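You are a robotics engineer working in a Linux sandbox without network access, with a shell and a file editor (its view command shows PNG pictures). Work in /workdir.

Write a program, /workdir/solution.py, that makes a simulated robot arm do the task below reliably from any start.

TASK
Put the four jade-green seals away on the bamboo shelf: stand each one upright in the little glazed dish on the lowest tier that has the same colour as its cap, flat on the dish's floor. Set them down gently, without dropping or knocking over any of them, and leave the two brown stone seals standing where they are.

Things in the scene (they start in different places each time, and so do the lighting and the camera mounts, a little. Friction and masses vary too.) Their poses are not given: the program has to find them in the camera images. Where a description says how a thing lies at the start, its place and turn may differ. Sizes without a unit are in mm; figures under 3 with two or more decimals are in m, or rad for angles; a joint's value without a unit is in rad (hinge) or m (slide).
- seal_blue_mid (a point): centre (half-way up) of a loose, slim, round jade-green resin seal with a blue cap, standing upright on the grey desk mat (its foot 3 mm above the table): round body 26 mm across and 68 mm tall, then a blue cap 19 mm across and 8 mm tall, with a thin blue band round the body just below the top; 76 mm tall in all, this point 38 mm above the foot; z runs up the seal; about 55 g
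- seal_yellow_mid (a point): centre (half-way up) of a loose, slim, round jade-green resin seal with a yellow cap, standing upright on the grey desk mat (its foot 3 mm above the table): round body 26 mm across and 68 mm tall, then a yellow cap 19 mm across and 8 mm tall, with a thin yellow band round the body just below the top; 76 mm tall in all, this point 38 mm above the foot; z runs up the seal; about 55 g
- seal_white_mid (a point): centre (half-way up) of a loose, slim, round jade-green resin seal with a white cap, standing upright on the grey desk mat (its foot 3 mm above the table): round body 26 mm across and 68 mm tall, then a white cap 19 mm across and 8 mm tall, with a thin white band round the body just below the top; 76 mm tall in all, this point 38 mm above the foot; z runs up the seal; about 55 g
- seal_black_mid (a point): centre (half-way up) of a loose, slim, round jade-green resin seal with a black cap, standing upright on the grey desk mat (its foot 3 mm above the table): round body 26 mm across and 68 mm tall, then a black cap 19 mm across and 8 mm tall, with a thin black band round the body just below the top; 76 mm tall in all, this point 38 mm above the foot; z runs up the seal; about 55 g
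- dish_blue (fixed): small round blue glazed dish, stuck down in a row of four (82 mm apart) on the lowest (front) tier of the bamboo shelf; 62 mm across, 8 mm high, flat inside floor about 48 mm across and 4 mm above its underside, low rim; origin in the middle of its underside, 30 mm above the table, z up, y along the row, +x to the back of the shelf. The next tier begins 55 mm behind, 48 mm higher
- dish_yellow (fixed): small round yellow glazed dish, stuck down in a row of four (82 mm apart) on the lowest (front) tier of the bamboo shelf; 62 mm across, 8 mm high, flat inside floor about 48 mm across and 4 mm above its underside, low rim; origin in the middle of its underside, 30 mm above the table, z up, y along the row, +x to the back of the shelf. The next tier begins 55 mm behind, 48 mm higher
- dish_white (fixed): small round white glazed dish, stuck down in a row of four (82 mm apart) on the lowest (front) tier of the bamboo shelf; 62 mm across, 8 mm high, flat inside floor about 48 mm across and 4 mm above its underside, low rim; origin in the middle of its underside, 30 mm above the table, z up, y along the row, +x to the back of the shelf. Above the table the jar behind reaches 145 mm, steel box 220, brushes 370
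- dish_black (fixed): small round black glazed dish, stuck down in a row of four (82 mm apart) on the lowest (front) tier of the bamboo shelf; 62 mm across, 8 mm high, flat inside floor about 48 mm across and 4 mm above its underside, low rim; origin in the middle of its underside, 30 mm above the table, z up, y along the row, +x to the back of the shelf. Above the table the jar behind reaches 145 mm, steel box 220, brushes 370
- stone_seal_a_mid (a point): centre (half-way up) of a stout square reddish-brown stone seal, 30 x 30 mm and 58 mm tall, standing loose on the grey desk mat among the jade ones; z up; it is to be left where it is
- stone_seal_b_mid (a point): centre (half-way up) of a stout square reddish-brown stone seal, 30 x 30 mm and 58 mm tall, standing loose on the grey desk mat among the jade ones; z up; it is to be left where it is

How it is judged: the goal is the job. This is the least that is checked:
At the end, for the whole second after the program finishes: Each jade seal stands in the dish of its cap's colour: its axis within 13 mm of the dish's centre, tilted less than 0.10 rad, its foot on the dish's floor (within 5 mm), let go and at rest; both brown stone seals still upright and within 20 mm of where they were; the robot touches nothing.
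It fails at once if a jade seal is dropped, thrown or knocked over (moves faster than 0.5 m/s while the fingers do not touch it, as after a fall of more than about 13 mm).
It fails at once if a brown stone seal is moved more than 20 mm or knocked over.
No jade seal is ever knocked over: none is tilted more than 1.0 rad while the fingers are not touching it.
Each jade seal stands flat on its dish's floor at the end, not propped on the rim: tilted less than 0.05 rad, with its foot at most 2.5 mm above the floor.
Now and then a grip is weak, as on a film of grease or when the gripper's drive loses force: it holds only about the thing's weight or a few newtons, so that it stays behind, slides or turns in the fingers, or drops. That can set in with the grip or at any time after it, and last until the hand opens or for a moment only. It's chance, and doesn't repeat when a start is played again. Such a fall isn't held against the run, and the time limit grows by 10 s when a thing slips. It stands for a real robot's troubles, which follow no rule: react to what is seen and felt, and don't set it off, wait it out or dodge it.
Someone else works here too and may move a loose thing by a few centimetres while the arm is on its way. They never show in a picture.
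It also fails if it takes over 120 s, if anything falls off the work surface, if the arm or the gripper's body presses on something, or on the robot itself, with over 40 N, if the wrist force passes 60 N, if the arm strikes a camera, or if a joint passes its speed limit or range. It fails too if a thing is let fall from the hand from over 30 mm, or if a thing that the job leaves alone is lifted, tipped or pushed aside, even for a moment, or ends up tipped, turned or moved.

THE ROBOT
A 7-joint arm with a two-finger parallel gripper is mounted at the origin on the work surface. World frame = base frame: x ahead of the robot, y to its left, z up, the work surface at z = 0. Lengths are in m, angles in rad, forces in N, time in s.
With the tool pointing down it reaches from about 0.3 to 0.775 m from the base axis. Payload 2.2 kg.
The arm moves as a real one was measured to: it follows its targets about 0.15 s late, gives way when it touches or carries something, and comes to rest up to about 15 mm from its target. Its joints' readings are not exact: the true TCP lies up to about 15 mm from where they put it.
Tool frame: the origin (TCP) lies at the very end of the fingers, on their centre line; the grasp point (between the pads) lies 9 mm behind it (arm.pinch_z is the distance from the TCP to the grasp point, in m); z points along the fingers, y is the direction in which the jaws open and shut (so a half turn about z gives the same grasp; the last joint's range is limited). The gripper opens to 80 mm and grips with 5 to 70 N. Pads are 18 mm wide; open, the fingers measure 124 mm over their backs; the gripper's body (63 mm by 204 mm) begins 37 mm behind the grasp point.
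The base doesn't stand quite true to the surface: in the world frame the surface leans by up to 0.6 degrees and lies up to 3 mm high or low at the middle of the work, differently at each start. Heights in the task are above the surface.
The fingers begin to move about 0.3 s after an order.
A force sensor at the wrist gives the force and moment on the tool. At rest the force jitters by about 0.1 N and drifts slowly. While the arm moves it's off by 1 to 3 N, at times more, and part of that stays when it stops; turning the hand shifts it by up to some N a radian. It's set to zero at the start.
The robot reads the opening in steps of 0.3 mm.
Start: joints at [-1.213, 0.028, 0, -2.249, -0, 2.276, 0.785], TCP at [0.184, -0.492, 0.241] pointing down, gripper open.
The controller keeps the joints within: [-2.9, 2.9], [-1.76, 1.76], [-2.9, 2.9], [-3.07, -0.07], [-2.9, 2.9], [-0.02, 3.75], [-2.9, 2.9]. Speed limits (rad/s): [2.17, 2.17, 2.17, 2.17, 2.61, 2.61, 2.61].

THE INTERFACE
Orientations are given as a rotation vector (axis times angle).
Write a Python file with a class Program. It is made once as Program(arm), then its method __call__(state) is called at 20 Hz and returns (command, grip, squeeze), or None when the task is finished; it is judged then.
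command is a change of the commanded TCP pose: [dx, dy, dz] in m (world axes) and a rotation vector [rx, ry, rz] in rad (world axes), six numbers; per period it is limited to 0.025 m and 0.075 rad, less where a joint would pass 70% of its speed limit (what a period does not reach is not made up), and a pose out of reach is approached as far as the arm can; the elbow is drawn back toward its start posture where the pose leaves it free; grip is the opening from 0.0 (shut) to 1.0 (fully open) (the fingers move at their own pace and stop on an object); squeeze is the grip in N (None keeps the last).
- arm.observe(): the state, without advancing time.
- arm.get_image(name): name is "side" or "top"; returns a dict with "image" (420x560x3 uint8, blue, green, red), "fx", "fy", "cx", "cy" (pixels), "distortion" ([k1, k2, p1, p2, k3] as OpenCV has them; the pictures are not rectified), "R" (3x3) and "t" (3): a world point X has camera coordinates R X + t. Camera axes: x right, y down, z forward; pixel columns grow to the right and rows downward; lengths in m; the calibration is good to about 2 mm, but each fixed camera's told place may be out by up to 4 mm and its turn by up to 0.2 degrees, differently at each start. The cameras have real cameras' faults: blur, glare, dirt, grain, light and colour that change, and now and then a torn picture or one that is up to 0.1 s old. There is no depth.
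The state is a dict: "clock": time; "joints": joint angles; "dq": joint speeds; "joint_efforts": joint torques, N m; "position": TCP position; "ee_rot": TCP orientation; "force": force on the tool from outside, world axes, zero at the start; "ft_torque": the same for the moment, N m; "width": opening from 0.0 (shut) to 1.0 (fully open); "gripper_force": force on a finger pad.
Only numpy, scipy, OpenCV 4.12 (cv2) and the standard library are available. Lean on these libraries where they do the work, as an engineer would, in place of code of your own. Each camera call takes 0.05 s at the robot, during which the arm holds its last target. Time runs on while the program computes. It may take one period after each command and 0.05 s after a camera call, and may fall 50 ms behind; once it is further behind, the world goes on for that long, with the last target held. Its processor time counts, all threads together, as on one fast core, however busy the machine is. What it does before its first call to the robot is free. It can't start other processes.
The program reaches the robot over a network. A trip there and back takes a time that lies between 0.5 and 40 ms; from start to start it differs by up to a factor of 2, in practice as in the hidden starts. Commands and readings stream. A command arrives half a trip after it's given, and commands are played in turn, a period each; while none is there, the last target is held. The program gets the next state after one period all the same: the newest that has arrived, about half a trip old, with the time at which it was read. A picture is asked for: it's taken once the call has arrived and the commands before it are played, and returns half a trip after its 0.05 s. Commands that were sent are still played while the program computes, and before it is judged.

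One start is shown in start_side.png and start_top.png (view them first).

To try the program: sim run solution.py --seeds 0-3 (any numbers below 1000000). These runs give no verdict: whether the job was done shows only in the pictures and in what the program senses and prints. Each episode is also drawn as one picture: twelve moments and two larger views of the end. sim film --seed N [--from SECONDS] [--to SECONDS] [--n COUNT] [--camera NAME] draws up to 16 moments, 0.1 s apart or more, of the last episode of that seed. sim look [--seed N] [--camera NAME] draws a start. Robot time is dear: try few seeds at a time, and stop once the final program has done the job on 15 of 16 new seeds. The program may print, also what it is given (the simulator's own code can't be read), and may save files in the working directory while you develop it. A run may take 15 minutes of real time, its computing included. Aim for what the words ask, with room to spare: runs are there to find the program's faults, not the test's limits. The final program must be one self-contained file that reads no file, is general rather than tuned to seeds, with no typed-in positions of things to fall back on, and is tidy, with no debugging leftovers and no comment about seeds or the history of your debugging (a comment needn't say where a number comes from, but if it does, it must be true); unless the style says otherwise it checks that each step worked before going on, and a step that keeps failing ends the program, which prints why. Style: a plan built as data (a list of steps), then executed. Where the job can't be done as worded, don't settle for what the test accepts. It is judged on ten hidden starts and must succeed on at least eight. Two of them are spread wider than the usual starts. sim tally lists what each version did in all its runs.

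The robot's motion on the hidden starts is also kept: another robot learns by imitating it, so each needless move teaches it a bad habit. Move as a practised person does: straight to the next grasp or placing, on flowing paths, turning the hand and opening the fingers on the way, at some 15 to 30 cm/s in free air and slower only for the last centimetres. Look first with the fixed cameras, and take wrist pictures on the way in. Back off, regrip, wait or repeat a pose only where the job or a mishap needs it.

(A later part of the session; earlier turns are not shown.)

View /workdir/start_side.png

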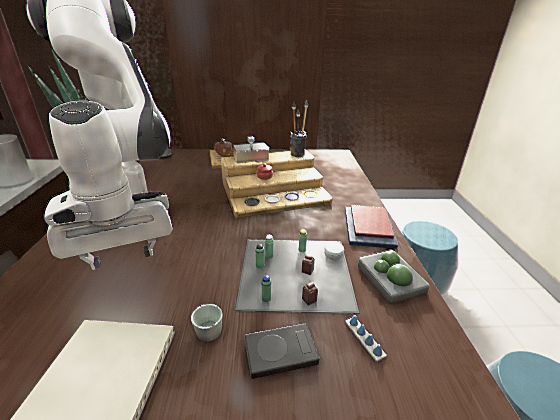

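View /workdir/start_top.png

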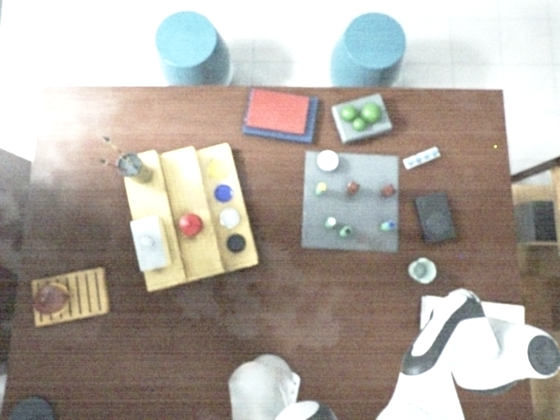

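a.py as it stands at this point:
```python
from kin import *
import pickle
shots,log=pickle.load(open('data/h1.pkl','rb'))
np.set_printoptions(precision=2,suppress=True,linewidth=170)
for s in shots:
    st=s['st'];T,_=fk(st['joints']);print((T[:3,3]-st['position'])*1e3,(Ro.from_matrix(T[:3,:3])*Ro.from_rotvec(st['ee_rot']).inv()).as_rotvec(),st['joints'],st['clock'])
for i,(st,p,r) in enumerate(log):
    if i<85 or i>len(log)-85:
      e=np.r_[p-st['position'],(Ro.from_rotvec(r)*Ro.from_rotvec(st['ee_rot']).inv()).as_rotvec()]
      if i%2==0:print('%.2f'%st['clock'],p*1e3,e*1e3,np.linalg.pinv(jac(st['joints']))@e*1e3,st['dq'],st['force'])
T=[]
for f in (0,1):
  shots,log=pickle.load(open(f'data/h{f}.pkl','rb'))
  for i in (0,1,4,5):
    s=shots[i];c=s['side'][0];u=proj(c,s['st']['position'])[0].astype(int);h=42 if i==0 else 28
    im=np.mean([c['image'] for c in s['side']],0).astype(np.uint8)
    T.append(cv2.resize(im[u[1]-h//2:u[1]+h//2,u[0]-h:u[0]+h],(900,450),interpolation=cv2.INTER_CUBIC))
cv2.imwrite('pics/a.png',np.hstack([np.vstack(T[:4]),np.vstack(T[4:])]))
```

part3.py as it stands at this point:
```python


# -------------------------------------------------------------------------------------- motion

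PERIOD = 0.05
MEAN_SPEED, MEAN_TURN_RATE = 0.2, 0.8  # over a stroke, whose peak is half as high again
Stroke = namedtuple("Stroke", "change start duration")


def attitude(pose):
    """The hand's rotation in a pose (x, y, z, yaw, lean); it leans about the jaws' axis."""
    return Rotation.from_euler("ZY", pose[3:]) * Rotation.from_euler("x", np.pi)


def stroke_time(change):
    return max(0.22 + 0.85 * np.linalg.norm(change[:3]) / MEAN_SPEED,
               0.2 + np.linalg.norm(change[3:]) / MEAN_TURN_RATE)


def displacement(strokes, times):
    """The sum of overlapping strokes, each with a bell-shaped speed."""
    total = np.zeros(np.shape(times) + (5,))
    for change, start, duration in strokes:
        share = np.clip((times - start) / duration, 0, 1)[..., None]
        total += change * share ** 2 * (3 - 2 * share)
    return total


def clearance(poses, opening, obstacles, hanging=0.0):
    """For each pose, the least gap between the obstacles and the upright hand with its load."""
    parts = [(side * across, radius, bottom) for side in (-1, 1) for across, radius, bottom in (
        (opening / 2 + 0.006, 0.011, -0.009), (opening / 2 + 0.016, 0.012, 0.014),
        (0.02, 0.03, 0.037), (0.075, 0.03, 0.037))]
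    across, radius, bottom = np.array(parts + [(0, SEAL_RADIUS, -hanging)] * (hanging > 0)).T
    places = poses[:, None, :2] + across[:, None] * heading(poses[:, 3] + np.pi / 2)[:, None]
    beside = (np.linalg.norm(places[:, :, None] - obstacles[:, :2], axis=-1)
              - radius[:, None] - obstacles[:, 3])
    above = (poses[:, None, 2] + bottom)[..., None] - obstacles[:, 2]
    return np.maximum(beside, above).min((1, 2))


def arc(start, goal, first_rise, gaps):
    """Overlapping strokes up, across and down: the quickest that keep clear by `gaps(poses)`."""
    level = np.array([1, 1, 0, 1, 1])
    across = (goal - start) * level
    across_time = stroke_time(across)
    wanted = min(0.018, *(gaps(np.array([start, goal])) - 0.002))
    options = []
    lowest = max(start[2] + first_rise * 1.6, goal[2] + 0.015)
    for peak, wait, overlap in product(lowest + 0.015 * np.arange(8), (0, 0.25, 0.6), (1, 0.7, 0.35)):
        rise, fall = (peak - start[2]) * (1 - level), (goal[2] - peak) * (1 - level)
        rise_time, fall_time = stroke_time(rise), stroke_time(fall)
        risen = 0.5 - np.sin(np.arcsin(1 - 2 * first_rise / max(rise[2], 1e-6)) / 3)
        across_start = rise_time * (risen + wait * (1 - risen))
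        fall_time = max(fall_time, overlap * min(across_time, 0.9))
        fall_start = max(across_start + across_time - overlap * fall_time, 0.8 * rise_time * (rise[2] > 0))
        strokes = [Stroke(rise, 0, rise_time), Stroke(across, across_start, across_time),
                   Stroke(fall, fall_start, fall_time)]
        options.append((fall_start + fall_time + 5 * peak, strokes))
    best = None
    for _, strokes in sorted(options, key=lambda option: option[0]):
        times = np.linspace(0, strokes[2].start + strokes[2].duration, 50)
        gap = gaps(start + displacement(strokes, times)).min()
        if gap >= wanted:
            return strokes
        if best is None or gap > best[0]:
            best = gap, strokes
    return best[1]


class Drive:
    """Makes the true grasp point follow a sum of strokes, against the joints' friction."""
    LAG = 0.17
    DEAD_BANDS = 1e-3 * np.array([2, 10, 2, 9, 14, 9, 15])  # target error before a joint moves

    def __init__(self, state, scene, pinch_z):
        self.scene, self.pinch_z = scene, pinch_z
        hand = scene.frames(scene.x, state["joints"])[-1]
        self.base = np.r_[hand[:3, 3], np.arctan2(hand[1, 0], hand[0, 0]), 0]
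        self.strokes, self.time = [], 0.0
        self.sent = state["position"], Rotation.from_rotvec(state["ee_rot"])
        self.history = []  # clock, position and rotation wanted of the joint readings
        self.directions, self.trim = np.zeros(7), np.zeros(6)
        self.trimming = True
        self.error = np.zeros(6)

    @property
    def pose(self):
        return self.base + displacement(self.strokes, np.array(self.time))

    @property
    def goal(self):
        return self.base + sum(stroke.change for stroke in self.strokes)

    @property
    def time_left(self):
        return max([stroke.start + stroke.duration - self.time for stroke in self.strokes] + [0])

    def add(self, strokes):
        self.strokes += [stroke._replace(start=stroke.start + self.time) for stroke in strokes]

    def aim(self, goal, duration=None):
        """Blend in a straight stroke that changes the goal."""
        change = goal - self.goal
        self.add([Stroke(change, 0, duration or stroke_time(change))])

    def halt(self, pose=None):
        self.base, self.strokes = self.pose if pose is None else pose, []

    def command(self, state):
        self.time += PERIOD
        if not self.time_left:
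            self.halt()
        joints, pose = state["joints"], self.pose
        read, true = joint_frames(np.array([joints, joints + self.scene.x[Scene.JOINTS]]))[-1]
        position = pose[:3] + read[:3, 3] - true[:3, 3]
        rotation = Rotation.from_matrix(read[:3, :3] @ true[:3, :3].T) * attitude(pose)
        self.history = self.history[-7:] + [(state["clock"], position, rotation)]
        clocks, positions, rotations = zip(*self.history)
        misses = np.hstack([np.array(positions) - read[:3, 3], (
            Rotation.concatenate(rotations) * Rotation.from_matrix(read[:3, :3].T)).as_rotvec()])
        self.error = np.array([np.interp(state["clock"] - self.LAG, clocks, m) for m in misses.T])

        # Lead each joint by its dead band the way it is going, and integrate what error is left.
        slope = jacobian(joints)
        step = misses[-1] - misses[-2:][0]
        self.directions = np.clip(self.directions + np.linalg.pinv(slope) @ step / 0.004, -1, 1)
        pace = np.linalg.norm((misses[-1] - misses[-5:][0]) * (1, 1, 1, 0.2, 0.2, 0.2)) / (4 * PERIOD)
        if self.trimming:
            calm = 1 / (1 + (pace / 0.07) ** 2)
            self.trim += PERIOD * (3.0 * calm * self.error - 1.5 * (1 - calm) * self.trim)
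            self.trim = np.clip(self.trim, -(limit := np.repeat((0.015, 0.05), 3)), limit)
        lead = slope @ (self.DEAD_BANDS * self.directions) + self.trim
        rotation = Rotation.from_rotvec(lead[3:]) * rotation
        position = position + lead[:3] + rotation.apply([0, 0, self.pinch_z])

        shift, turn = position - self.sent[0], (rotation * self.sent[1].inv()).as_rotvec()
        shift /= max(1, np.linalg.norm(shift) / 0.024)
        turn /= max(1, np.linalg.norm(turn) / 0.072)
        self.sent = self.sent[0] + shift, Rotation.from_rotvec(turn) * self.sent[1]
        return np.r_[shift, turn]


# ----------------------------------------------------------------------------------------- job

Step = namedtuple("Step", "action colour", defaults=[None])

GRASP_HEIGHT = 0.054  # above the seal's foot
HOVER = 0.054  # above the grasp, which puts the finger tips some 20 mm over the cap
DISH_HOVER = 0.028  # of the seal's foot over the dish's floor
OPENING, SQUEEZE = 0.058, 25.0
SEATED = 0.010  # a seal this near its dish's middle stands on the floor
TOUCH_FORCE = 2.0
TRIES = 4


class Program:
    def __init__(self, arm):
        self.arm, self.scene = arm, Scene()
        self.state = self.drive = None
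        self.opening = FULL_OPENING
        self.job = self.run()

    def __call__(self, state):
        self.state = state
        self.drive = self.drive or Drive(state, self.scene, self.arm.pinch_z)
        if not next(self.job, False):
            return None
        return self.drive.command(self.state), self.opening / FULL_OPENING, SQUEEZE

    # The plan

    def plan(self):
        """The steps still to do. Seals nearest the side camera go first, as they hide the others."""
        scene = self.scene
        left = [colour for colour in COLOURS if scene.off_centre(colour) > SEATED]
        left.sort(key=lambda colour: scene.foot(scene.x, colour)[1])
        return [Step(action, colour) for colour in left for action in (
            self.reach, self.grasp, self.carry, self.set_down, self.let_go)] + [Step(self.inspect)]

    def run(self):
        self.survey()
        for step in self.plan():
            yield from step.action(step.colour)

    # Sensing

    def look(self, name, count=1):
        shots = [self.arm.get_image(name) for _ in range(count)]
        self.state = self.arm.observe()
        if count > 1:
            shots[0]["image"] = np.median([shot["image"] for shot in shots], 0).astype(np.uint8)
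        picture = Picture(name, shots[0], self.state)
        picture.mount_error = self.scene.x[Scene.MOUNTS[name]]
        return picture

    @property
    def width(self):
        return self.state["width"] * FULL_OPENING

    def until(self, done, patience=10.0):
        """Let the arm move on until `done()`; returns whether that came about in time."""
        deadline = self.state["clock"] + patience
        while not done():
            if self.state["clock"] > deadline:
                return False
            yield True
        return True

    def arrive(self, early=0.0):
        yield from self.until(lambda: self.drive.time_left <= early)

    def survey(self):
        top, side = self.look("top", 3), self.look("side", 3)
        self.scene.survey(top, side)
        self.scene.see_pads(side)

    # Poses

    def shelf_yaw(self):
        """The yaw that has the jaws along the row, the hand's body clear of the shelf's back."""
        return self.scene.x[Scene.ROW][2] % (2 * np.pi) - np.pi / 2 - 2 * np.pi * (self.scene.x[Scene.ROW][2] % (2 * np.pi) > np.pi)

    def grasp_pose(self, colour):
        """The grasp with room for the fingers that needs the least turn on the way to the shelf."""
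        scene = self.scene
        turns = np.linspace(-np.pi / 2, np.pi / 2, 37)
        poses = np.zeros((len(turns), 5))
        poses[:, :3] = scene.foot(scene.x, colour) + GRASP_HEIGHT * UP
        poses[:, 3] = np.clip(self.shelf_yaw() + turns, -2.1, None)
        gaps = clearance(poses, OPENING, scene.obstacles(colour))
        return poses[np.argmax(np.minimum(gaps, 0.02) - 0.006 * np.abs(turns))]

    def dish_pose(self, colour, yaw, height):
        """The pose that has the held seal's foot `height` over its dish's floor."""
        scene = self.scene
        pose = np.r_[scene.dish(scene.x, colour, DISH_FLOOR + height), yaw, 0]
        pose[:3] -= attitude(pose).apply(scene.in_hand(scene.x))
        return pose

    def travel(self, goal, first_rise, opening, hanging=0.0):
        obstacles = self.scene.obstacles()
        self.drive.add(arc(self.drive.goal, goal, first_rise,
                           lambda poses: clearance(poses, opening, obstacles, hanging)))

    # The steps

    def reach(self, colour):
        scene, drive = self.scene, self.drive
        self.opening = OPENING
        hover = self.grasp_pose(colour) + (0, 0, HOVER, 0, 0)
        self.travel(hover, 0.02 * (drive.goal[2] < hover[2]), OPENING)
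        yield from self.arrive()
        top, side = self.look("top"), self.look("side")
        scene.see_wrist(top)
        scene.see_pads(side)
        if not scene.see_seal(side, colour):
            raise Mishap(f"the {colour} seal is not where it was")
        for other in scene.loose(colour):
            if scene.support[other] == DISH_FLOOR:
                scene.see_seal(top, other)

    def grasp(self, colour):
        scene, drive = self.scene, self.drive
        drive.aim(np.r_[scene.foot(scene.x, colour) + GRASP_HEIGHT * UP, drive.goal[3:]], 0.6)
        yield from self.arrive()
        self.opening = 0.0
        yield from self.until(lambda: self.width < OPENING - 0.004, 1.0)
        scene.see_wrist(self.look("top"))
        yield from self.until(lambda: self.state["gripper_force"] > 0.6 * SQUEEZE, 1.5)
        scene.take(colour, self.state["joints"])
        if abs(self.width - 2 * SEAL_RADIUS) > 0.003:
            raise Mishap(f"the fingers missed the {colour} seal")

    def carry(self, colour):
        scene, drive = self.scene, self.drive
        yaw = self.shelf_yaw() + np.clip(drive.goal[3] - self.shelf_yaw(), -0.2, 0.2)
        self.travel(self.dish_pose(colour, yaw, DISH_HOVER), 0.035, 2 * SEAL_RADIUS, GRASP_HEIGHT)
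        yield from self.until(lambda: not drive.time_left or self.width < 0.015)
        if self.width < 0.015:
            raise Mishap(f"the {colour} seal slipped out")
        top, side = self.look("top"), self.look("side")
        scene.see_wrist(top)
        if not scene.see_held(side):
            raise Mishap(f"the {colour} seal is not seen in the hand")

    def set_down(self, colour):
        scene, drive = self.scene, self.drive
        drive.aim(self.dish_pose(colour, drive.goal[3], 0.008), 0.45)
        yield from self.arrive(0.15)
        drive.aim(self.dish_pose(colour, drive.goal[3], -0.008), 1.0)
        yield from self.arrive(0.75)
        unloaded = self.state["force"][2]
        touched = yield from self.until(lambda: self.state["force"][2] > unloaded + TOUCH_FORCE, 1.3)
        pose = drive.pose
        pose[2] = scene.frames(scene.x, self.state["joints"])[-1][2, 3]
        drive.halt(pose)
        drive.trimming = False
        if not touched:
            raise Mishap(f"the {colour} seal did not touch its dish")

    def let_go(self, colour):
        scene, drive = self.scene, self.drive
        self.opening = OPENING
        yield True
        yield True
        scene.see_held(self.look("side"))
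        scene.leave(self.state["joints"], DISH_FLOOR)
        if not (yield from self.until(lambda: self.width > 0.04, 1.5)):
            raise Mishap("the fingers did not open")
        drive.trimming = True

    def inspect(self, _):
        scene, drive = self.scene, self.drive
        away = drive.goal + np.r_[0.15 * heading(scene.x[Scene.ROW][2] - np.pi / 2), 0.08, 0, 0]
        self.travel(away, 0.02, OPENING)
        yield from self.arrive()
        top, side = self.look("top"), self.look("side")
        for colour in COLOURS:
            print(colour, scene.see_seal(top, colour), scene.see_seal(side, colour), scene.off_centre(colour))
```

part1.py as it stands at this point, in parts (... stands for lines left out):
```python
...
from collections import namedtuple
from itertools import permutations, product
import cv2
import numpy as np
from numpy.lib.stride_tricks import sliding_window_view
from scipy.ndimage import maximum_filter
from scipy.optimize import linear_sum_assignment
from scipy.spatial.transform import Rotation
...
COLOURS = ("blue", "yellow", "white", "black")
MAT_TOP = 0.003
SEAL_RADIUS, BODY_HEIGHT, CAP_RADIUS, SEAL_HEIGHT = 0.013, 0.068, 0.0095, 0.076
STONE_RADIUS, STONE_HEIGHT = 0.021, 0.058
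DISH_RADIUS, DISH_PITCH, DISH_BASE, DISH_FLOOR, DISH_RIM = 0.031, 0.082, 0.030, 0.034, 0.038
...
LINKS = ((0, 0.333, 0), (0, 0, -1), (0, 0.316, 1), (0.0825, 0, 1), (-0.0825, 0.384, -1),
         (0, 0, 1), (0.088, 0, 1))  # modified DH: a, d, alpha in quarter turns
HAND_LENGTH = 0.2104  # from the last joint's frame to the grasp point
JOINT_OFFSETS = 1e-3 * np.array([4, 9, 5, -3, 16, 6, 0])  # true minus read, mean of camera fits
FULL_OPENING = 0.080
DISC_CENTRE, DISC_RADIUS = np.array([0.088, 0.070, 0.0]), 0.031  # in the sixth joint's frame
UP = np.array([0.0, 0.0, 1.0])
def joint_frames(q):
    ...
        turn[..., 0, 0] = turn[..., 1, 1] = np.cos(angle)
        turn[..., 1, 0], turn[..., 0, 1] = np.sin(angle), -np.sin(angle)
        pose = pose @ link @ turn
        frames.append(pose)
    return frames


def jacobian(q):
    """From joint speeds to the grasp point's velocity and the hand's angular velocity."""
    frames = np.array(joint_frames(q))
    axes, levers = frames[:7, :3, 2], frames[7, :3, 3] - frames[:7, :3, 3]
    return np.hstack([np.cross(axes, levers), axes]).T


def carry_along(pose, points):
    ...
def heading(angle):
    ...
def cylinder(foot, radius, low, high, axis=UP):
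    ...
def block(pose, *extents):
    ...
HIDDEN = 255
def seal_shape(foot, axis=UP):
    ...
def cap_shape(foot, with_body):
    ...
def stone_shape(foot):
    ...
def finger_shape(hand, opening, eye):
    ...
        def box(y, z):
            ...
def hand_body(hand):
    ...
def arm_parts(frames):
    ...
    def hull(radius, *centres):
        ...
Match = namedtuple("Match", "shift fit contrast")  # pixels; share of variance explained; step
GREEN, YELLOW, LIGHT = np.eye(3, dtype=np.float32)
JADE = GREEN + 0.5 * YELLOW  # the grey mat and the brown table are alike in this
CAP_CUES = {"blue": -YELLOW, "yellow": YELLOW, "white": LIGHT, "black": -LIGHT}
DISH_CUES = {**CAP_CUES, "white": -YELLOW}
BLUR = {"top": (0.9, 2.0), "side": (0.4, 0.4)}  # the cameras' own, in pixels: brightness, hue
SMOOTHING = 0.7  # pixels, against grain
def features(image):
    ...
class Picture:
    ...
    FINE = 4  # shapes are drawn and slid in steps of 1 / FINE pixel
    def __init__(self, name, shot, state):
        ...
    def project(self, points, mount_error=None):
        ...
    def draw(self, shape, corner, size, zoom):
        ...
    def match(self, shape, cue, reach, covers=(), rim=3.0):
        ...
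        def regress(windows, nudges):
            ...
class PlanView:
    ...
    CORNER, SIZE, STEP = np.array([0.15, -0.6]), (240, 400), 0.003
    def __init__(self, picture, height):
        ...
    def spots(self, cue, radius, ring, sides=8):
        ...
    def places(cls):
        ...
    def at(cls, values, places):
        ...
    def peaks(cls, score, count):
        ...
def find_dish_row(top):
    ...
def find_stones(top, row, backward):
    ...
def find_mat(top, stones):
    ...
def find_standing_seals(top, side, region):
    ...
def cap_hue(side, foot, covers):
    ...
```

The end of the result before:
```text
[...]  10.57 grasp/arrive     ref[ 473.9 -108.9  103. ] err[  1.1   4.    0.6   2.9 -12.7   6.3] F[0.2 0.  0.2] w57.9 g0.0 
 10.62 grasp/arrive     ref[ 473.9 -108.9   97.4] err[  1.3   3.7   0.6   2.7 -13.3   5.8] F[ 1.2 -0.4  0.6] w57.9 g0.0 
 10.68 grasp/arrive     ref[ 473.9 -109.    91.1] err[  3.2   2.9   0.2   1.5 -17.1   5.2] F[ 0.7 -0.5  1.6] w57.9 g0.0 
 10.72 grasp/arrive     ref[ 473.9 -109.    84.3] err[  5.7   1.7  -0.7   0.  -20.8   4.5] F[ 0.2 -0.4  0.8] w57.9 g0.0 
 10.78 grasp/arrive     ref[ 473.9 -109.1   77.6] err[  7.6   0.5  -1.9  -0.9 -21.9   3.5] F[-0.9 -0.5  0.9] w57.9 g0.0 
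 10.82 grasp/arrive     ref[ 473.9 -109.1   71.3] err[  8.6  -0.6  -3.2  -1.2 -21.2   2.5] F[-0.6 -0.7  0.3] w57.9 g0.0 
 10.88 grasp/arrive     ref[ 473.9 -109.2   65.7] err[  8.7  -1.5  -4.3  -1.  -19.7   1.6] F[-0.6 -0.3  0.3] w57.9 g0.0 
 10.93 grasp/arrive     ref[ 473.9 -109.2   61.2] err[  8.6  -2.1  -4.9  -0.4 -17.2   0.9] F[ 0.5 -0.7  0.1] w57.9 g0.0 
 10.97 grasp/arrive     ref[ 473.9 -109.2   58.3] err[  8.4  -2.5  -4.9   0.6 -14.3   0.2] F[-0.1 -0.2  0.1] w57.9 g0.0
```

```bash
cd /workdir; cat > idn.py <<'E'
exec(open('part1.py').read())
import pickle
from scipy.interpolate import CubicSpline
np.set_printoptions(precision=3,suppress=True,linewidth=200)
def series():
    for f in (1,2):
        _,log=pickle.load(open(f'data/h{f}.pkl','rb'))
        yield [s for s,_,_ in log],[(p,Rotation.from_rotvec(r)) for _,p,r in log],None
    L=pickle.load(open('runs/0.pkl','rb'))['ticks'][:-1]
    p=np.array([0.18384,-0.49169,0.23955]);R=Rotation.from_rotvec(L[0]['st']['ee_rot']);C=[]
    for t in L: p=p+t['cmd'][:3];R=Rotation.from_rotvec(t['cmd'][3:])*R;C.append((p,R))
    yield [t['st'] for t in L],C,[t['w'] for t in L]
DS=[]
for S,C,W in series():
    t=np.array([s['clock'] for s in S]);q=np.array([s['joints'] for s in S]);v=np.array([s['dq'] for s in S]);qc=[]
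    for i,(p,R) in enumerate(C):
        x=q[min(i+3,len(q)-1)].copy();p=p-R.apply([0,0,.0088])
        for _ in range(3):
            T=joint_frames(x)[-1];x+=np.linalg.pinv(jacobian(x))@np.r_[p-T[:3,3],(R*Rotation.from_matrix(T[:3,:3].T)).as_rotvec()]
        qc.append(x)
    DS.append((t,q,v,np.array(qc),W))
pickle.dump(DS,open('data/DS.pkl','wb'))
for tau in(0.0,.025,.05,.075):
  print('tau',tau)
  for j in range(7):
    A=[];B=[]
    for t,q,v,qc,W in DS:
        a=np.gradient(v,t,axis=0);u=np.interp(t-tau,t,qc[:,j])
        ok=(abs(v[:,j])>.02)&(np.abs(np.gradient(t)-.05)<.01)
        if W: ok&=np.array([not w.startswith(('set','let')) for w in W])
        A.append(np.c_[v[:,j],np.sign(v[:,j]),np.ones(len(t)),a][ok]);B.append((u-q[:,j])[ok])
    A=np.vstack(A);B=np.concatenate(B);c=np.linalg.lstsq(A,B,rcond=None)[0]
    print(j+1,len(B),'b %.3f d %.4f bias %.4f'%tuple(c[:3]),c[3:],'rms %.4f'%np.std(B-A@c))
E
python3 idn.py
```

```text
tau 0.0
1 670 b 0.172 d 0.0093 bias -0.0016 [ 0.015  0.002  0.001 -0.001  0.005 -0.002  0.001] rms 0.0082
2 547 b 0.191 d 0.0224 bias -0.0044 [-0.002  0.027  0.001  0.003 -0.003  0.     0.001] rms 0.0186
3 629 b 0.163 d 0.0036 bias 0.0019 [-0.002  0.     0.019 -0.001 -0.001 -0.001 -0.   ] rms 0.0095
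4 505 b 0.232 d 0.0166 bias -0.0023 [-0.002  0.     0.001  0.03  -0.001  0.011  0.001] rms 0.0166
5 418 b 0.238 d 0.0167 bias 0.0026 [-0.002  0.     0.     0.001  0.018 -0.    -0.   ] rms 0.0072
6 423 b 0.138 d 0.0394 bias -0.0012 [ 0.    -0.002  0.003 -0.    -0.005  0.021 -0.001] rms 0.0173
7 590 b 0.216 d 0.0256 bias -0.0000 [-0.005  0.002  0.003 -0.001  0.011 -0.001  0.024] rms 0.0141
tau 0.025
1 670 b 0.152 d 0.0086 bias -0.0017 [ 0.012  0.002  0.001 -0.001  0.005 -0.001  0.001] rms 0.0076
2 547 b 0.180 d 0.0201 bias -0.0048 [-0.003  0.025  0.001  0.002 -0.003 -0.001  0.001] rms 0.0158
3 629 b 0.143 d 0.0035 bias 0.0019 [-0.001 -0.     0.016 -0.    -0.002 -0.    -0.   ] rms 0.0092
4 505 b 0.215 d 0.0154 bias -0.0028 [-0.002  0.001  0.     0.025 -0.001  0.009  0.001] rms 0.0140
5 418 b 0.222 d 0.0164 bias 0.0025 [-0.002  0.     0.001  0.001  0.014 -0.    -0.   ] rms 0.0069
6 423 b 0.130 d 0.0375 bias -0.0012 [ 0.    -0.002  0.003  0.001 -0.004  0.019 -0.   ] rms 0.0159
7 590 b 0.196 d 0.0241 bias 0.0001 [-0.004  0.002  0.002 -0.002  0.01  -0.001  0.019] rms 0.0120
tau 0.05
1 670 b 0.133 d 0.0078 bias -0.0018 [ 0.009  0.002  0.001 -0.001  0.005 -0.001  0.001] rms 0.0072
2 547 b 0.170 d 0.0177 bias -0.0053 [-0.003  0.023  0.     0.    -0.002 -0.002  0.001] rms 0.0131
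3 629 b 0.122 d 0.0034 bias 0.0019 [-0.001 -0.     0.013 -0.    -0.002 -0.    -0.   ] rms 0.0090
4 505 b 0.198 d 0.0141 bias -0.0033 [-0.003  0.001 -0.001  0.02  -0.     0.007  0.001] rms 0.0117
5 418 b 0.206 d 0.0160 bias 0.0024 [-0.001  0.     0.001  0.001  0.011  0.    -0.001] rms 0.0068
6 423 b 0.122 d 0.0355 bias -0.0012 [ 0.    -0.002  0.003  0.001 -0.002  0.016 -0.   ] rms 0.0148
7 590 b 0.176 d 0.0226 bias 0.0001 [-0.002  0.002  0.001 -0.002  0.009 -0.001  0.014] rms 0.0104
tau 0.075
1 670 b 0.111 d 0.0073 bias -0.0018 [ 0.007  0.002  0.001 -0.001  0.005 -0.001  0.001] rms 0.0070
2 547 b 0.156 d 0.0157 bias -0.0056 [-0.003  0.02   0.    -0.001 -0.001 -0.002  0.001] rms 0.0110
3 629 b 0.100 d 0.0034 bias 0.0019 [-0.001 -0.001  0.01   0.    -0.002 -0.    -0.   ] rms 0.0089
4 505 b 0.179 d 0.0133 bias -0.0037 [-0.003  0.002 -0.001  0.016  0.     0.006  0.   ] rms 0.0102
5 418 b 0.186 d 0.0158 bias 0.0023 [-0.001  0.001  0.001  0.001  0.008  0.    -0.001] rms 0.0067
6 423 b 0.110 d 0.0341 bias -0.0011 [ 0.    -0.002  0.003  0.002 -0.002  0.014 -0.   ] rms 0.0140
7 590 b 0.154 d 0.0217 bias 0.0002 [-0.     0.002  0.002 -0.002  0.009 -0.001  0.01 ] rms 0.0096
```

```bash
cd /workdir; cat > idn2.py <<'E'
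import pickle,numpy as np
np.set_printoptions(precision=4,suppress=True,linewidth=200)
DS=pickle.load(open('data/DS.pkl','rb'))
t,q,v,qc,W=DS[2];g=np.gradient(q,t,axis=0)
print([ (s,round(float(np.std(np.interp(t+s,t,v[:,1])-g[:,1])),4)) for s in(-.025,0,.025,.05)])
dt=.005
def sim(P):  # P (n,7,6): tau,m,b,d,bias,lp
    E=[]
    for t,q,v,qc,W in DS:
        tt=np.arange(t[0],t[-1],dt)
        # hold across stalls, ramp over each period
        kt=np.ravel(np.c_[t,np.minimum(t+.05,np.r_[t[1:],1e9]-1e-4)]);ku=np.stack([np.vstack([qc[:1],qc[:-1]]),qc],1).reshape(-1,7)
        U=np.stack([np.interp(tt[:,None]-P[None,:,j,0],kt,ku[:,j]) for j in range(7)],-1)
        x=np.tile(q[0],(len(P),1));w=x*0;uf=U[0].copy();X=[]
        m,b,d,bi,lp=[P[...,k] for k in range(1,6)]
        for u in U:
            uf+=(u-uf)*dt/(abs(lp)+dt)
            w=w+dt/m*(uf-x-bi);w=np.sign(w)*np.maximum(abs(w)-dt/m*d,0)/(1+dt*b/m);x=x+dt*w;X.append(x)
        X=np.array(X)[np.clip(((t-t[0])/dt).round().astype(int),0,len(tt)-1)]
        E.append(X-q[:,None])
    return np.concatenate(E)
P=np.tile([.04,.01,.15,.012,0,.02],(7,1));h=np.array([.003,.0005,.003,.0005,.0005,.003])
for it in range(9):
    E=sim(P[None]+np.vstack([np.zeros(6),np.diag(h)])[:,None])
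    for j in range(7):
        J=E[:,1:,j]-E[:,:1,j];P[j]-=h*np.linalg.solve(J.T@J+1e-5*np.eye(6),J.T@E[:,0,j])
    P[:,1]=P[:,1].clip(.001);P[:,5]=P[:,5].clip(0.001)
print(P,E[:,0].std(0));np.save('data/P.npy',P)
n=len(DS[2][0]);E=E[-n:,0];t,q,v,qc,W=DS[2]
for i in range(30,150,2):print('%.2f'%t[i],(qc[i]-q[i])[[1,3,5]],v[i,[1,3,5]],E[i,[1,3,5]])
E
python3 idn2.py
```

```text
[(-0.025, 0.0237), (0, 0.0048), (0.025, 0.0237), (0.05, 0.0477)]
[[ 0.0302  0.0067  0.1016  0.0085 -0.0028  0.0079]
 [ 0.1136  0.0067  0.0946  0.0119 -0.0045  0.0064]
 [-0.0211  0.0168  0.1368  0.0061  0.0017  0.001 ]
 [ 0.0939  0.0034  0.1099  0.0094 -0.0042  0.0205]
 [ 0.0214  0.0017  0.1698  0.0187  0.0025  0.0064]
 [ 0.1071  0.0048  0.0674  0.0264 -0.0039  0.0093]
 [ 0.0478  0.0051  0.1189  0.0252 -0.0004  0.0155]] [0.0065 0.0063 0.0083 0.0084 0.0063 0.0115 0.0087]
2.29 [0.1542 0.0541 0.111 ] [0.4911 0.0005 0.4687] [-0.0122  0.0025 -0.0129]
2.39 [0.1623 0.0797 0.101 ] [0.5954 0.0868 0.5135] [-0.0109  0.012  -0.0206]
2.49 [0.1558 0.0827 0.0845] [0.6422 0.2554 0.4614] [-0.0099  0.0136 -0.0237]
2.59 [0.1329 0.0705 0.0698] [0.6332 0.2866 0.3328] [-0.0087  0.0104 -0.0194]
2.69 [0.0927 0.0535 0.0527] [0.5721 0.2346 0.2874] [-0.0076  0.008  -0.014 ]
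2.91 [0.0101 0.0112 0.0155] [0.1979 0.1379 0.0615] [-0.0067  0.0012 -0.0102]
3.01 [0.0133 0.0007 0.03  ] [0.0116 0.0518 0.0014] [-0.0049 -0.0027 -0.0079]
3.11 [ 0.0379 -0.0001  0.0556] [ 0.0058  0.0019 -0.0022] [-0.0046 -0.0033 -0.0077]
3.21 [0.0644 0.0022 0.0827] [ 0.0943 -0.0002  0.0768] [-0.006  -0.0033 -0.0028]
3.31 [0.0765 0.0064 0.0929] [ 0.2409 -0.0103  0.2376] [-0.0088 -0.0028  0.0026]
3.41 [0.0658 0.0099 0.0817] [ 0.3396 -0.0003  0.3299] [-0.0122 -0.0021  0.0044]
3.51 [0.0365 0.0103 0.0544] [ 0.3182 -0.0002  0.3275] [-0.0139 -0.0003  0.001 ]
3.61 [0.0104 0.0104 0.0289] [0.1913 0.0161 0.2091] [-0.0117  0.0022 -0.0045]
3.71 [-0.0049  0.007   0.0148] [0.0393 0.0412 0.0525] [-0.007   0.0009 -0.0064]
3.81 [-0.0108  0.0004  0.0114] [-0.0029  0.0588  0.0025] [-0.0042 -0.0032 -0.0058]
3.91 [-0.0161 -0.008   0.009 ] [-0.001   0.037   0.0004] [-0.0042 -0.0082 -0.0058]
4.07 [-0.0205 -0.0145  0.0073] [-0.0157  0.0002 -0.0011] [-0.0029 -0.0102 -0.0058]
4.17 [-0.0234 -0.0187  0.0052] [-0.0168  0.0016  0.0009] [-0.0012 -0.0101 -0.0058]
4.27 [-0.0399 -0.0254 -0.0078] [-0.0141 -0.0007 -0.0009] [ 0.0004 -0.0101 -0.0058]
4.37 [-0.0766 -0.0452 -0.044 ] [-0.0121 -0.0018 -0.0048] [-0.0008 -0.0102 -0.0058]
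4.47 [-0.1152 -0.0493 -0.0849] [-0.1401 -0.0456 -0.0142] [-0.002  -0.0097 -0.0057]
4.57 [-0.1438 -0.0435 -0.1196] [-0.3236 -0.1002 -0.2492] [-0.0037 -0.0103  0.0059]
4.67 [-0.154  -0.0401 -0.1321] [-0.4848 -0.0313 -0.4384] [-0.0033 -0.0144  0.0144]
4.77 [-0.1402 -0.0435 -0.1158] [-0.5843 -0.0121 -0.5606] [ 0.0009 -0.0189  0.0158]
4.87 [-0.1022 -0.0485 -0.0732] [-0.5748 -0.0644 -0.5192] [ 0.0062 -0.0192  0.017 ]
4.97 [-0.056  -0.0482 -0.0161] [-0.4491 -0.1395 -0.3307] [ 0.0092 -0.0131  0.0181]
5.07 [-0.025 -0.038  0.012] [-0.2273 -0.1978 -0.0098] [ 0.0081 -0.0022  0.0145]
5.17 [-0.013  -0.0243  0.0138] [-0.0319 -0.116  -0.002 ] [0.0041 0.0056 0.0135]
5.27 [-0.0095 -0.0141  0.0137] [-0.0012 -0.0525  0.0002] [0.0012 0.0051 0.0135]
5.37 [-0.002  -0.0031  0.0116] [-0.001  -0.0077  0.0005] [0.0012 0.0025 0.0135]
5.47 [0.0183 0.0204 0.0043] [0.0002 0.0005 0.0022] [0.0012 0.0014 0.0135]
5.57 [ 0.0448  0.0514 -0.0102] [ 0.002   0.0019 -0.0027] [0.0012 0.0014 0.0135]
5.67 [ 0.0609  0.0743 -0.0268] [0.0949 0.1256 0.0001] [-0.0008  0.0017  0.0135]
5.77 [ 0.0713  0.0903 -0.0361] [ 0.1957  0.21   -0.0006] [-0.0002  0.0058  0.0135]
5.87 [ 0.0818  0.1032 -0.0418] [ 0.2454  0.2716 -0.0013] [0.0011 0.0086 0.0094]
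5.97 [ 0.0932  0.1128 -0.0409] [ 0.2774  0.322  -0.0232] [ 0.0001  0.0094 -0.0011]
6.07 [ 0.1031  0.1192 -0.0329] [ 0.3213  0.3527 -0.0249] [-0.0014  0.0101 -0.0074]
6.17 [ 0.1074  0.1218 -0.026 ] [0.371  0.3771 0.0001] [-0.0021  0.0113 -0.0094]
6.27 [ 0.104   0.1184 -0.0266] [0.4034 0.4017 0.0004] [-0.0024  0.0116 -0.0094]
6.37 [ 0.0927  0.1079 -0.0269] [ 0.4012  0.3955 -0.001 ] [-0.0025  0.0109 -0.0094]
6.47 [ 0.0745  0.0916 -0.0276] [ 0.3698  0.3576 -0.0007] [-0.0025  0.0107 -0.0094]
6.57 [ 0.0495  0.0701 -0.0291] [ 0.3076  0.3009 -0.0004] [-0.0027  0.0109 -0.0094]
6.78 [ 0.0061  0.028  -0.0344] [ 0.0879  0.1137 -0.0036] [-0.0023  0.0114 -0.0094]
6.88 [ 0.0063  0.0169 -0.031 ] [ 0.0037  0.0324 -0.025 ] [-0.0017  0.0123 -0.0078]
6.98 [ 0.015   0.0074 -0.0177] [-0.0002  0.0072 -0.0394] [-0.0017  0.0123 -0.0045]
7.08 [ 0.0228  0.0015 -0.0006] [ 0.0441  0.0008 -0.031 ] [-0.0031  0.0124  0.0002]
7.18 [ 0.0197 -0.0008  0.0086] [ 0.1162 -0.0078 -0.0005] [-0.0082  0.0127  0.0009]
7.28 [ 0.008  -0.0005  0.016 ] [ 0.1308 -0.0014 -0.0034] [-0.0131  0.0131  0.0009]
7.38 [ 0.0009 -0.001   0.026 ] [-0.0029  0.0196 -0.0242] [-0.0122  0.0127  0.0009]
7.48 [ 0.003  -0.0024  0.0374] [ 0.0004  0.0097 -0.0006] [-0.0071  0.0119  0.0009]
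7.58 [ 0.0065 -0.0031  0.0477] [ 0.0006 -0.0007  0.0455] [-0.0058  0.0114 -0.0003]
7.68 [ 0.011  -0.0032  0.0535] [ 0.0066 -0.0012  0.0749] [-0.0054  0.0111  0.0012]
7.78 [ 0.015  -0.0032  0.0549] [0.0111 0.0007 0.0889] [-0.0047  0.0108  0.0057]
7.88 [ 0.0191 -0.0034  0.0547] [ 0.0104 -0.0002  0.0791] [-0.0021  0.0105  0.0107]
7.98 [-0.0185 -0.0098  0.0148] [0.008  0.0005 0.0608] [0.002  0.0104 0.0148]
8.15 [-0.016  -0.0108  0.0107] [-0.0393 -0.0009  0.0023] [0.0076 0.007  0.0187]
8.25 [-0.0131 -0.0113  0.011 ] [-0.0223  0.0004 -0.0001] [0.0061 0.0042 0.0187]
8.35 [-0.0122 -0.0115  0.0113] [-0.0046  0.0002  0.0001] [0.0045 0.0032 0.0187]
8.45 [-0.0155 -0.0138  0.0078] [-0.0006  0.001   0.001 ] [0.0041 0.0026 0.0187]
8.55 [-0.0369 -0.0217 -0.014 ] [ 0.0005 -0.0001 -0.0017] [0.0041 0.0023 0.0187]
```

```bash
cd /workdir; cat > plant.py <<'E'
import numpy as np
_n={};exec(open('part1.py').read(),_n);joint_frames=_n['joint_frames']
MS=np.array([4.97,.647,3.229,3.588,1.226,1.667,.7355,.76])
CS=np.array([(.0039,.0021,-.0476),(-.0031,-.0287,.0035),(.0275,.0393,-.0665),(-.0532,.1044,.0275),(-.012,.0411,-.0384),(.0601,-.0141,-.0105),(.0105,-.0043,.0616),(-.01,0,-.073)])
IS=np.array([(.7,.7,.009),(.008,.028,.026),(.037,.036,.011),(.026,.02,.028),(.036,.029,.009),(.002,.004,.005),(.0125,.01,.005),(.001,.0025,.0017)])
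def dyn(q):
    F=np.array(joint_frames(q));ax=F[:7,:3,2];o=F[:7,:3,3];M=np.zeros((7,7));g=np.zeros(7)
    for i in range(8):
        c=F[i,:3,:3]@CS[i]+F[i,:3,3];m=(np.arange(7)<=i)
        Jv=np.cross(ax,c-o).T*m;Jw=F[i,:3,:3].T@(ax.T*m)
        M+=MS[i]*Jv.T@Jv+Jw.T@(IS[i][:,None]*Jw);g+=MS[i]*9.81*Jv[2]
    fl=F[7,:3,3]-.1034*F[7,:3,2]
    return M,g,np.hstack([np.cross(ax,fl-o),ax]).T
E
cat > idn3.py <<'E'
import pickle,numpy as np
from plant import *
np.set_printoptions(precision=3,suppress=True,linewidth=200)
DS=pickle.load(open('data/DS.pkl','rb'));dt=.01
PRE=[]
for k,(t,q,v,qc,W) in enumerate(DS):
    D=[dyn(x) for x in q];tt=np.arange(t[0],t[-1],dt);idx=np.searchsorted(t,tt).clip(0,len(t)-1)
    kt=np.ravel(np.c_[t,np.minimum(t+.05,np.r_[t[1:],1e9]-1e-4)]);ku=np.stack([np.vstack([qc[:1],qc[:-1]]),qc],1).reshape(-1,7)
    PRE.append((tt,idx,kt,ku,np.array([d[0] for d in D]),np.array([d[2] for d in D])))
def step(x,w,u,M,J,P):
    Kq,Dq,f,bi,arm=[P[:,2+7*k:9+7*k] for k in range(5)];Kx=np.repeat(P[:,37:39],3,1);Dx=np.repeat(P[:,39:41],3,1);I=np.eye(7)
    tau=Kq*(u-x)+(((u-x)@J.T)*Kx)@J+bi
    Mm=M+arm[:,:,None]*I;A=Mm+dt*(Dq[:,:,None]*I+(J.T*Dx[:,None])@J)
    r=(Mm@w[...,None])[...,0]+dt*tau;wn=w
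    for _ in range(3): wn=np.linalg.solve(A+(dt*f/(abs(wn)+.004))[:,:,None]*I,r[...,None])[...,0]
    return x+dt*wn,wn
def sim(P):
    E=[]
    for (t,q,v,qc,W),(tt,idx,kt,ku,M,J) in zip(DS,PRE):
        U=np.stack([np.interp(tt[:,None]-P[None,:,0],kt,ku[:,j]) for j in range(7)],-1)
        x=np.tile(q[0],(len(P),1));w=x*0;uf=U[0].copy();X=[]
        for u,i in zip(U,idx):
            uf+=(u-uf)*dt/(P[:,1:2]+dt);x,w=step(x,w,uf,M[i],J[i],P);X.append(x)
        X=np.array(X)[np.clip(((t-t[0])/dt).round().astype(int),0,len(tt)-1)]
        Jt=np.array([_n['jacobian'](x) for x in q])*np.array([1,1,1,.2,.2,.1])[:,None]
        e=np.einsum('tab,tpb->tpa',Jt,X-q[:,None])
        if W: e*=np.array([0 if w.startswith(('set_down/until','let')) else 1 for w in W])[:,None,None]
        E.append(e)
    return np.concatenate(E)
if __name__=='__main__':
  from plant import _n
  P0=np.r_[.03,.02,[40,30,50,25,35,25,10],[4,6,5,5,3,2,1],[.6,1.2,.6,.9,.6,.5,.4],[0]*7,[.3,.3,.3,.3,.1,.1,.1],400,15,37,2]
  sc=np.where(P0==0,.3,P0);lin=P0==0;z=np.zeros(41);par=lambda z:np.where(lin,z*sc,P0*np.exp(z))
  for it in range(9):
    E=sim(par(z+np.vstack([np.zeros(41),.03*np.eye(41)])));e=E[:,0].ravel();J=(E[:,1:]-E[:,:1]).transpose(0,2,1).reshape(-1,41)/.03
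    print(E[:,0].std(0)*1e3);lam=1e-4
    z-=np.clip(np.linalg.solve(J.T@J+3*lam*np.eye(41),J.T@e+lam*z),-.6,.6)
  P=par(z);print(P[:2],P[2:37].reshape(5,7),P[37:]);np.save('data/P.npy',P)
E
OMP_NUM_THREADS=1 python3 idn3.py
```

```text
[2.238 1.993 1.824 1.686 2.432 1.585]
[1.109 0.954 0.976 0.577 1.004 0.4  ]
[1.037 0.815 0.842 0.526 0.882 0.32 ]
[1.022 0.769 0.803 0.517 0.863 0.312]
[1.019 0.74  0.787 0.511 0.859 0.31 ]
[1.017 0.739 0.788 0.51  0.858 0.31 ]
[1.017 0.74  0.789 0.51  0.858 0.31 ]
[1.016 0.74  0.789 0.51  0.858 0.31 ]
[1.016 0.74  0.789 0.51  0.858 0.31 ]
[0.054 0.018] [[35.679 22.622 46.083 24.355 30.979 26.494 10.015]
 [ 4.77   5.014  5.557  5.187  2.057  1.478  0.92 ]
 [ 0.872  1.301  0.742  1.076  0.931  1.239  0.57 ]
 [-0.047  0.746 -0.075 -0.212 -0.239 -0.093 -0.055]
 [ 0.235  0.257  0.276  0.177  0.098  0.09   0.075]] [676.02   12.929  42.495   2.028]
```

```bash
cd /workdir; python3 - <<'E'
s=open('part3.py').read()
i=s.index('class Drive:');j=s.index('    def __init__(self, state, scene')
s=s[:i]+'''class Drive:
    """Makes the true grasp point follow a sum of strokes.

    The arm acts as springs and dampers at the joints and the flange, with dry friction in the
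    joints. The target leads the wanted pose by what they take, and feedback trims the rest.
    """
    # Rounded from a fit to logged moves, in SI units.
    JOINT_SPRINGS = np.diag([36, 23, 46, 24, 31, 26, 10])
    JOINT_DAMPERS = np.diag([4.8, 5.0, 5.6, 5.2, 2.1, 1.5, 0.9])
    FLANGE_SPRINGS, FLANGE_DAMPERS = np.repeat([680, 13], 3), np.repeat([42, 2], 3)
    FRICTION = np.array([0.87, 1.3, 0.74, 1.08, 0.93, 1.24, 0.57])
    SAG = np.array([0, -0.75, 0, 0.2, 0.25, 0.1, 0])
    FLANGE = 0.1034  # behind the grasp point
    # Lumped inertia of the joints and of the flange, delay, and feedback gains.
    JOINT_INERTIAS, FLANGE_MASSES = np.diag([0.6, 0.7, 0.6, 0.3, 0.1, 0.1, 0.08]), np.repeat([4.0, 0], 3)
    LAG, CATCH_UP, CREEP, SHARE, PROPORTIONAL, INTEGRAL = 0.11, 3.0, 0.02, 0.9, 0.2, 2.0

'''+s[j:]
s=s.replace('''        self.history = []  # clock, position and rotation wanted of the joint readings
        self.directions, self.trim = np.zeros(7), np.zeros(6)
''','''        self.history = []  # clock and wanted pose
        self.directions, self.trim = np.zeros(7), np.zeros(6)
''')
i=s.index('    def command(self, state):');j=s.index('        shift, turn = position')
s=s[:i]+'''    def command(self, state):
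        self.time += PERIOD
        before, pose, after = self.base + displacement(self.strokes, self.time + PERIOD * np.arange(-1, 2))
        if not self.time_left:
            self.halt()
        joints = state["joints"]
        read, true = joint_frames(np.array([joints, joints + self.scene.x[Scene.JOINTS]]))[-1]
        self.history = self.history[-7:] + [(state["clock"], *pose)]
        clocks, *wanted = zip(*self.history)
        due = np.array([np.interp(state["clock"] - self.LAG, clocks, values) for values in wanted])
        self.error = np.r_[due[:3] - true[:3, 3],
                           (attitude(due) * Rotation.from_matrix(true[:3, :3].T)).as_rotvec()]

        slope, flange = jacobian(joints), jacobian(joints, self.FLANGE)
        to_twist = np.zeros((6, 5))
        to_twist[:3, :3], to_twist[5, 3], to_twist[3:5, 4] = np.eye(3), 1, heading(pose[3] + np.pi / 2)
        inverse = np.linalg.pinv(slope)
        speeds = inverse @ to_twist @ (after - before) / (2 * PERIOD)
        accelerations = inverse @ to_twist @ (after - 2 * pose + before) / PERIOD ** 2
        feedback = self.error * self.trimming
        self.directions += 0.6 * (np.tanh((speeds + self.CATCH_UP * inverse @ feedback) / self.CREEP) - self.directions)
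        torques = ((self.JOINT_INERTIAS + flange.T * self.FLANGE_MASSES @ flange) @ accelerations
                   + (self.JOINT_DAMPERS + flange.T * self.FLANGE_DAMPERS @ flange) @ speeds
                   + self.SHARE * self.FRICTION * self.directions + self.SAG)
        springs = self.JOINT_SPRINGS + flange.T * self.FLANGE_SPRINGS @ flange
        limit = np.repeat((0.008, 0.03), 3)
        self.trim = np.clip(self.trim + PERIOD * self.INTEGRAL * feedback.clip(-limit / 3, limit / 3), -limit, limit)
        lead = slope @ np.linalg.solve(springs, torques) + self.PROPORTIONAL * feedback + self.trim

        rotation = (Rotation.from_rotvec(lead[3:]) * Rotation.from_matrix(read[:3, :3] @ true[:3, :3].T)
                    * attitude(pose))
        position = (pose[:3] + lead[:3] + read[:3, 3] - true[:3, 3]
                    + rotation.apply([0, 0, self.pinch_z]))
'''+s[j:]
open('part3.py','w').write(s)
s=open('part1.py').read()
s=s.replace('''def jacobian(q):
    """From joint speeds to the grasp point's velocity and the hand's angular velocity."""''','''def jacobian(q, behind=0.0):
    """From joint speeds to the hand's twist, at a point `behind` the grasp point."""''').replace("frames[7, :3, 3] - frames[:7, :3, 3]","carry_along(frames[7], (0, 0, -behind)) - frames[:7, :3, 3]")
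open('part1.py','w').write(s)
E
cat > tune.py <<'E'
import sys
exec(open('part1.py').read()+open('part2.py').read()+open('part3.py').read())
from plant import dyn
import idn3
np.set_printoptions(precision=1,suppress=True,linewidth=200)
P0=np.load('data/P.npy')[None];Q0=np.array([-1.213,.028,0,-2.249,0,2.276,.785])
def episode(seed,verbose=False,**kw):
    rng=np.random.default_rng(seed);P=P0.copy();P[0,16:23]*=rng.uniform(.85,1.15,7);P[0,0]+=rng.uniform(-.015,.015)
    x=Q0[None].copy();w=x*0;qc=Q0.copy();U=[qc.copy()]*12;uf=qc.copy();clock=0;sc=Scene();sc.x[:7]=0
    def state():
        T=joint_frames(x[0])[-1];return dict(clock=clock,joints=x[0].copy(),position=T[:3,3]+.0088*T[:3,2],ee_rot=Rotation.from_matrix(T[:3,:3]).as_rotvec())
    d=Drive(state(),sc,.0088)
    for k,v in kw.items():setattr(d,k,v)
    def adv(new):
        nonlocal x,w,uf,clock,qc
        M,_,J=dyn(x[0])
        for k in range(5):
            U.append(qc+(new-qc)*(k+1)/5);uf+=(U[-1-int(round(P[0,0]/.01))]-uf)*.01/(P[0,1]+.01);x,w=idn3.step(x,w,uf[None],M,J,P)
        qc=new;clock+=.05
    def tick():
        d.command(state());p,R=d.sent;p=p-R.apply([0,0,.0088]);n=qc.copy()
        J=jacobian(n);Ji=np.linalg.pinv(J);n+=(np.eye(7)-Ji@J)@(Q0-n)*.02
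        for _ in range(2):
            T=joint_frames(n)[-1];n+=Ji@np.r_[p-T[:3,3],(R*Rotation.from_matrix(T[:3,:3].T)).as_rotvec()]
        adv(n)
        if verbose:print('%.2f'%clock,d.pose[:3]*1e3,d.error*1e3)
        return d.error.copy()
    def go(extra=0):
        E=[]
        while d.time_left>0:E.append(tick())
        return E+[tick() for _ in range(extra)]
    free=lambda p:np.ones(len(p));out={}
    for k in range(2):
        s=np.r_[rng.uniform(.38,.63),rng.uniform(-.33,0),.057,rng.uniform(-2,-.3),0];ds=np.r_[rng.uniform(.38,.66),rng.uniform(.12,.3),.088,-1.25,0]
        d.add(arc(d.goal,s+[0,0,.054,0,0],.02*k,free));E=go();out.setdefault('fly',[]).extend(E);adv(qc);adv(qc)
        d.aim(s,.6);E=go(10);out.setdefault('desc',[]).extend(E[4:-6]);out.setdefault('grasp',[]).extend(E[-3:])
        d.add(arc(d.goal,ds+[0,0,.028,0,0],.035,free));E=go();out.setdefault('lift',[]).extend(E[:8]);out['fly']+=E;adv(qc);adv(qc)
        d.aim(ds+[.002,-.002,.005,0,0],.45);E=[tick() for _ in range(5)];d.aim(d.goal-[0,0,.007,0,0],.5);E=go(3);out.setdefault('place',[]).extend(E[-6:])
    return out
def ev(**kw):
    O=[episode(s,**kw) for s in range(4)];r={}
    for k in O[0]:
        E=np.vstack([o[k] for o in O])*1e3;r[k]=np.array([np.sqrt((E[:,:2]**2).sum(1).mean()),np.linalg.norm(E[:,:2],axis=1).max(),abs(E[:,2]).max(),np.sqrt((E[:,3:5]**2).sum(1).mean())])
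    return kw,r
if __name__=='__main__':
    from multiprocessing import Pool
    def f(kw):return ev(**kw)
    for kw,r in Pool(4).map(f,eval(sys.argv[1])):print(' '.join(f'{k}{v}' for k,v in r.items()),kw)
E
export OMP_NUM_THREADS=1; time python3 tune.py "[{},dict(LAG=.09),dict(LAG=.13),dict(CATCH_UP=0),dict(CATCH_UP=6),dict(CREEP=.01),dict(CREEP=.04),dict(SHARE=.7),dict(SHARE=1.),dict(PROPORTIONAL=0),dict(PROPORTIONAL=.5),dict(INTEGRAL=0.5),dict(INTEGRAL=4),dict(FLANGE_MASSES=np.repeat([2.,0],3)),dict(FLANGE_MASSES=np.repeat([6.,0],3))]"
```

```text
fly[1.9 5.1 6.  5.5] desc[1.  2.7 5.2 4.1] grasp[1.4 1.9 2.4 3.6] lift[2.  3.2 6.  5.7] place[0.6 1.5 3.3 3.3] {}
fly[ 2.6  7.2 10.2  5.6] desc[1.8 5.2 7.  4.2] grasp[1.6 2.3 3.  3.4] lift[ 2.1  3.5 10.2  5.2] place[0.9 2.3 4.  3.3] {'LAG': 0.09}
fly[3.3 7.2 5.8 5.4] desc[2.  4.1 3.2 4.1] grasp[1.2 1.8 1.4 2.8] lift[2.  3.9 4.8 6.4] place[1.1 2.  2.7 3.2] {'LAG': 0.13}
fly[2.2 5.6 6.5 6.4] desc[1.3 3.4 5.3 4.3] grasp[1.2 1.5 3.6 4.7] lift[2.5 4.4 6.5 7.2] place[0.7 1.1 3.3 5.7] {'CATCH_UP': 0}
fly[1.8 4.8 5.7 5.2] desc[1.1 2.2 5.6 4.3] grasp[1.2 1.9 2.5 2.2] lift[2.  3.7 5.7 6. ] place[0.7 1.7 3.2 3.5] {'CATCH_UP': 6}
fly[1.9 5.2 5.8 5.4] desc[1.  2.7 5.3 4.3] grasp[1.  1.7 2.4 2.6] lift[1.9 3.4 5.8 5.8] place[0.8 2.  3.5 3.8] {'CREEP': 0.01}
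fly[2.  4.9 6.  5.6] desc[1.2 2.7 5.2 4.2] grasp[1.5 2.2 2.5 4.4] lift[2.4 3.8 6.  5.9] place[0.6 1.1 3.2 3.5] {'CREEP': 0.04}
fly[2.3 5.7 6.3 6.7] desc[1.3 3.  4.9 5.4] grasp[1.5 2.1 2.9 3.6] lift[3.4 5.  6.3 9.2] place[0.6 1.1 2.9 3.9] {'SHARE': 0.7}
fly[1.9 5.4 5.9 5.8] desc[1.  2.5 5.3 4.5] grasp[1.1 1.7 2.2 2.8] lift[1.5 2.6 5.9 5.7] place[0.6 1.7 3.4 3.6] {'SHARE': 1.0}
fly[2.1 5.7 5.7 5.8] desc[1.1 2.7 4.5 4.1] grasp[1.1 1.5 2.9 3.1] lift[2.2 3.6 5.5 6.2] place[0.5 1.4 3.2 3.3] {'PROPORTIONAL': 0}
fly[1.8 5.  6.6 5.4] desc[1.1 3.1 6.  4.4] grasp[1.5 2.6 1.1 3.9] lift[1.8 3.5 6.6 5.4] place[0.7 1.8 3.9 3.4] {'PROPORTIONAL': 0.5}
fly[2.2 5.1 6.  5.2] desc[0.9 1.8 4.2 3.8] grasp[1.2 1.8 1.9 2.3] lift[2.3 4.1 6.  6.4] place[0.7 1.1 2.7 2.9] {'INTEGRAL': 0.5}
fly[2.  5.7 7.3 6.2] desc[1.  2.5 5.4 4.9] grasp[1.6 2.5 2.7 3.8] lift[1.4 2.4 5.3 4.7] place[0.9 2.7 3.5 4.2] {'INTEGRAL': 4}
fly[2.  4.9 7.9 5.5] desc[1.4 3.1 7.  4.5] grasp[1.7 2.3 2.4 4.6] lift[1.6 2.7 7.9 5.2] place[0.7 1.5 3.8 3.7] {'FLANGE_MASSES': array([2., 2., 2., 0., 0., 0.])}
fly[2.2 5.9 4.5 5.8] desc[1.2 2.8 3.6 4.5] grasp[1.  1.5 2.4 2.2] lift[2.4 4.3 4.4 6.5] place[0.5 1.5 2.8 2.9] {'FLANGE_MASSES': array([6., 6., 6., 0., 0., 0.])}

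real	0m32.195s
user	1m52.161s
sys	0m0.370s
```

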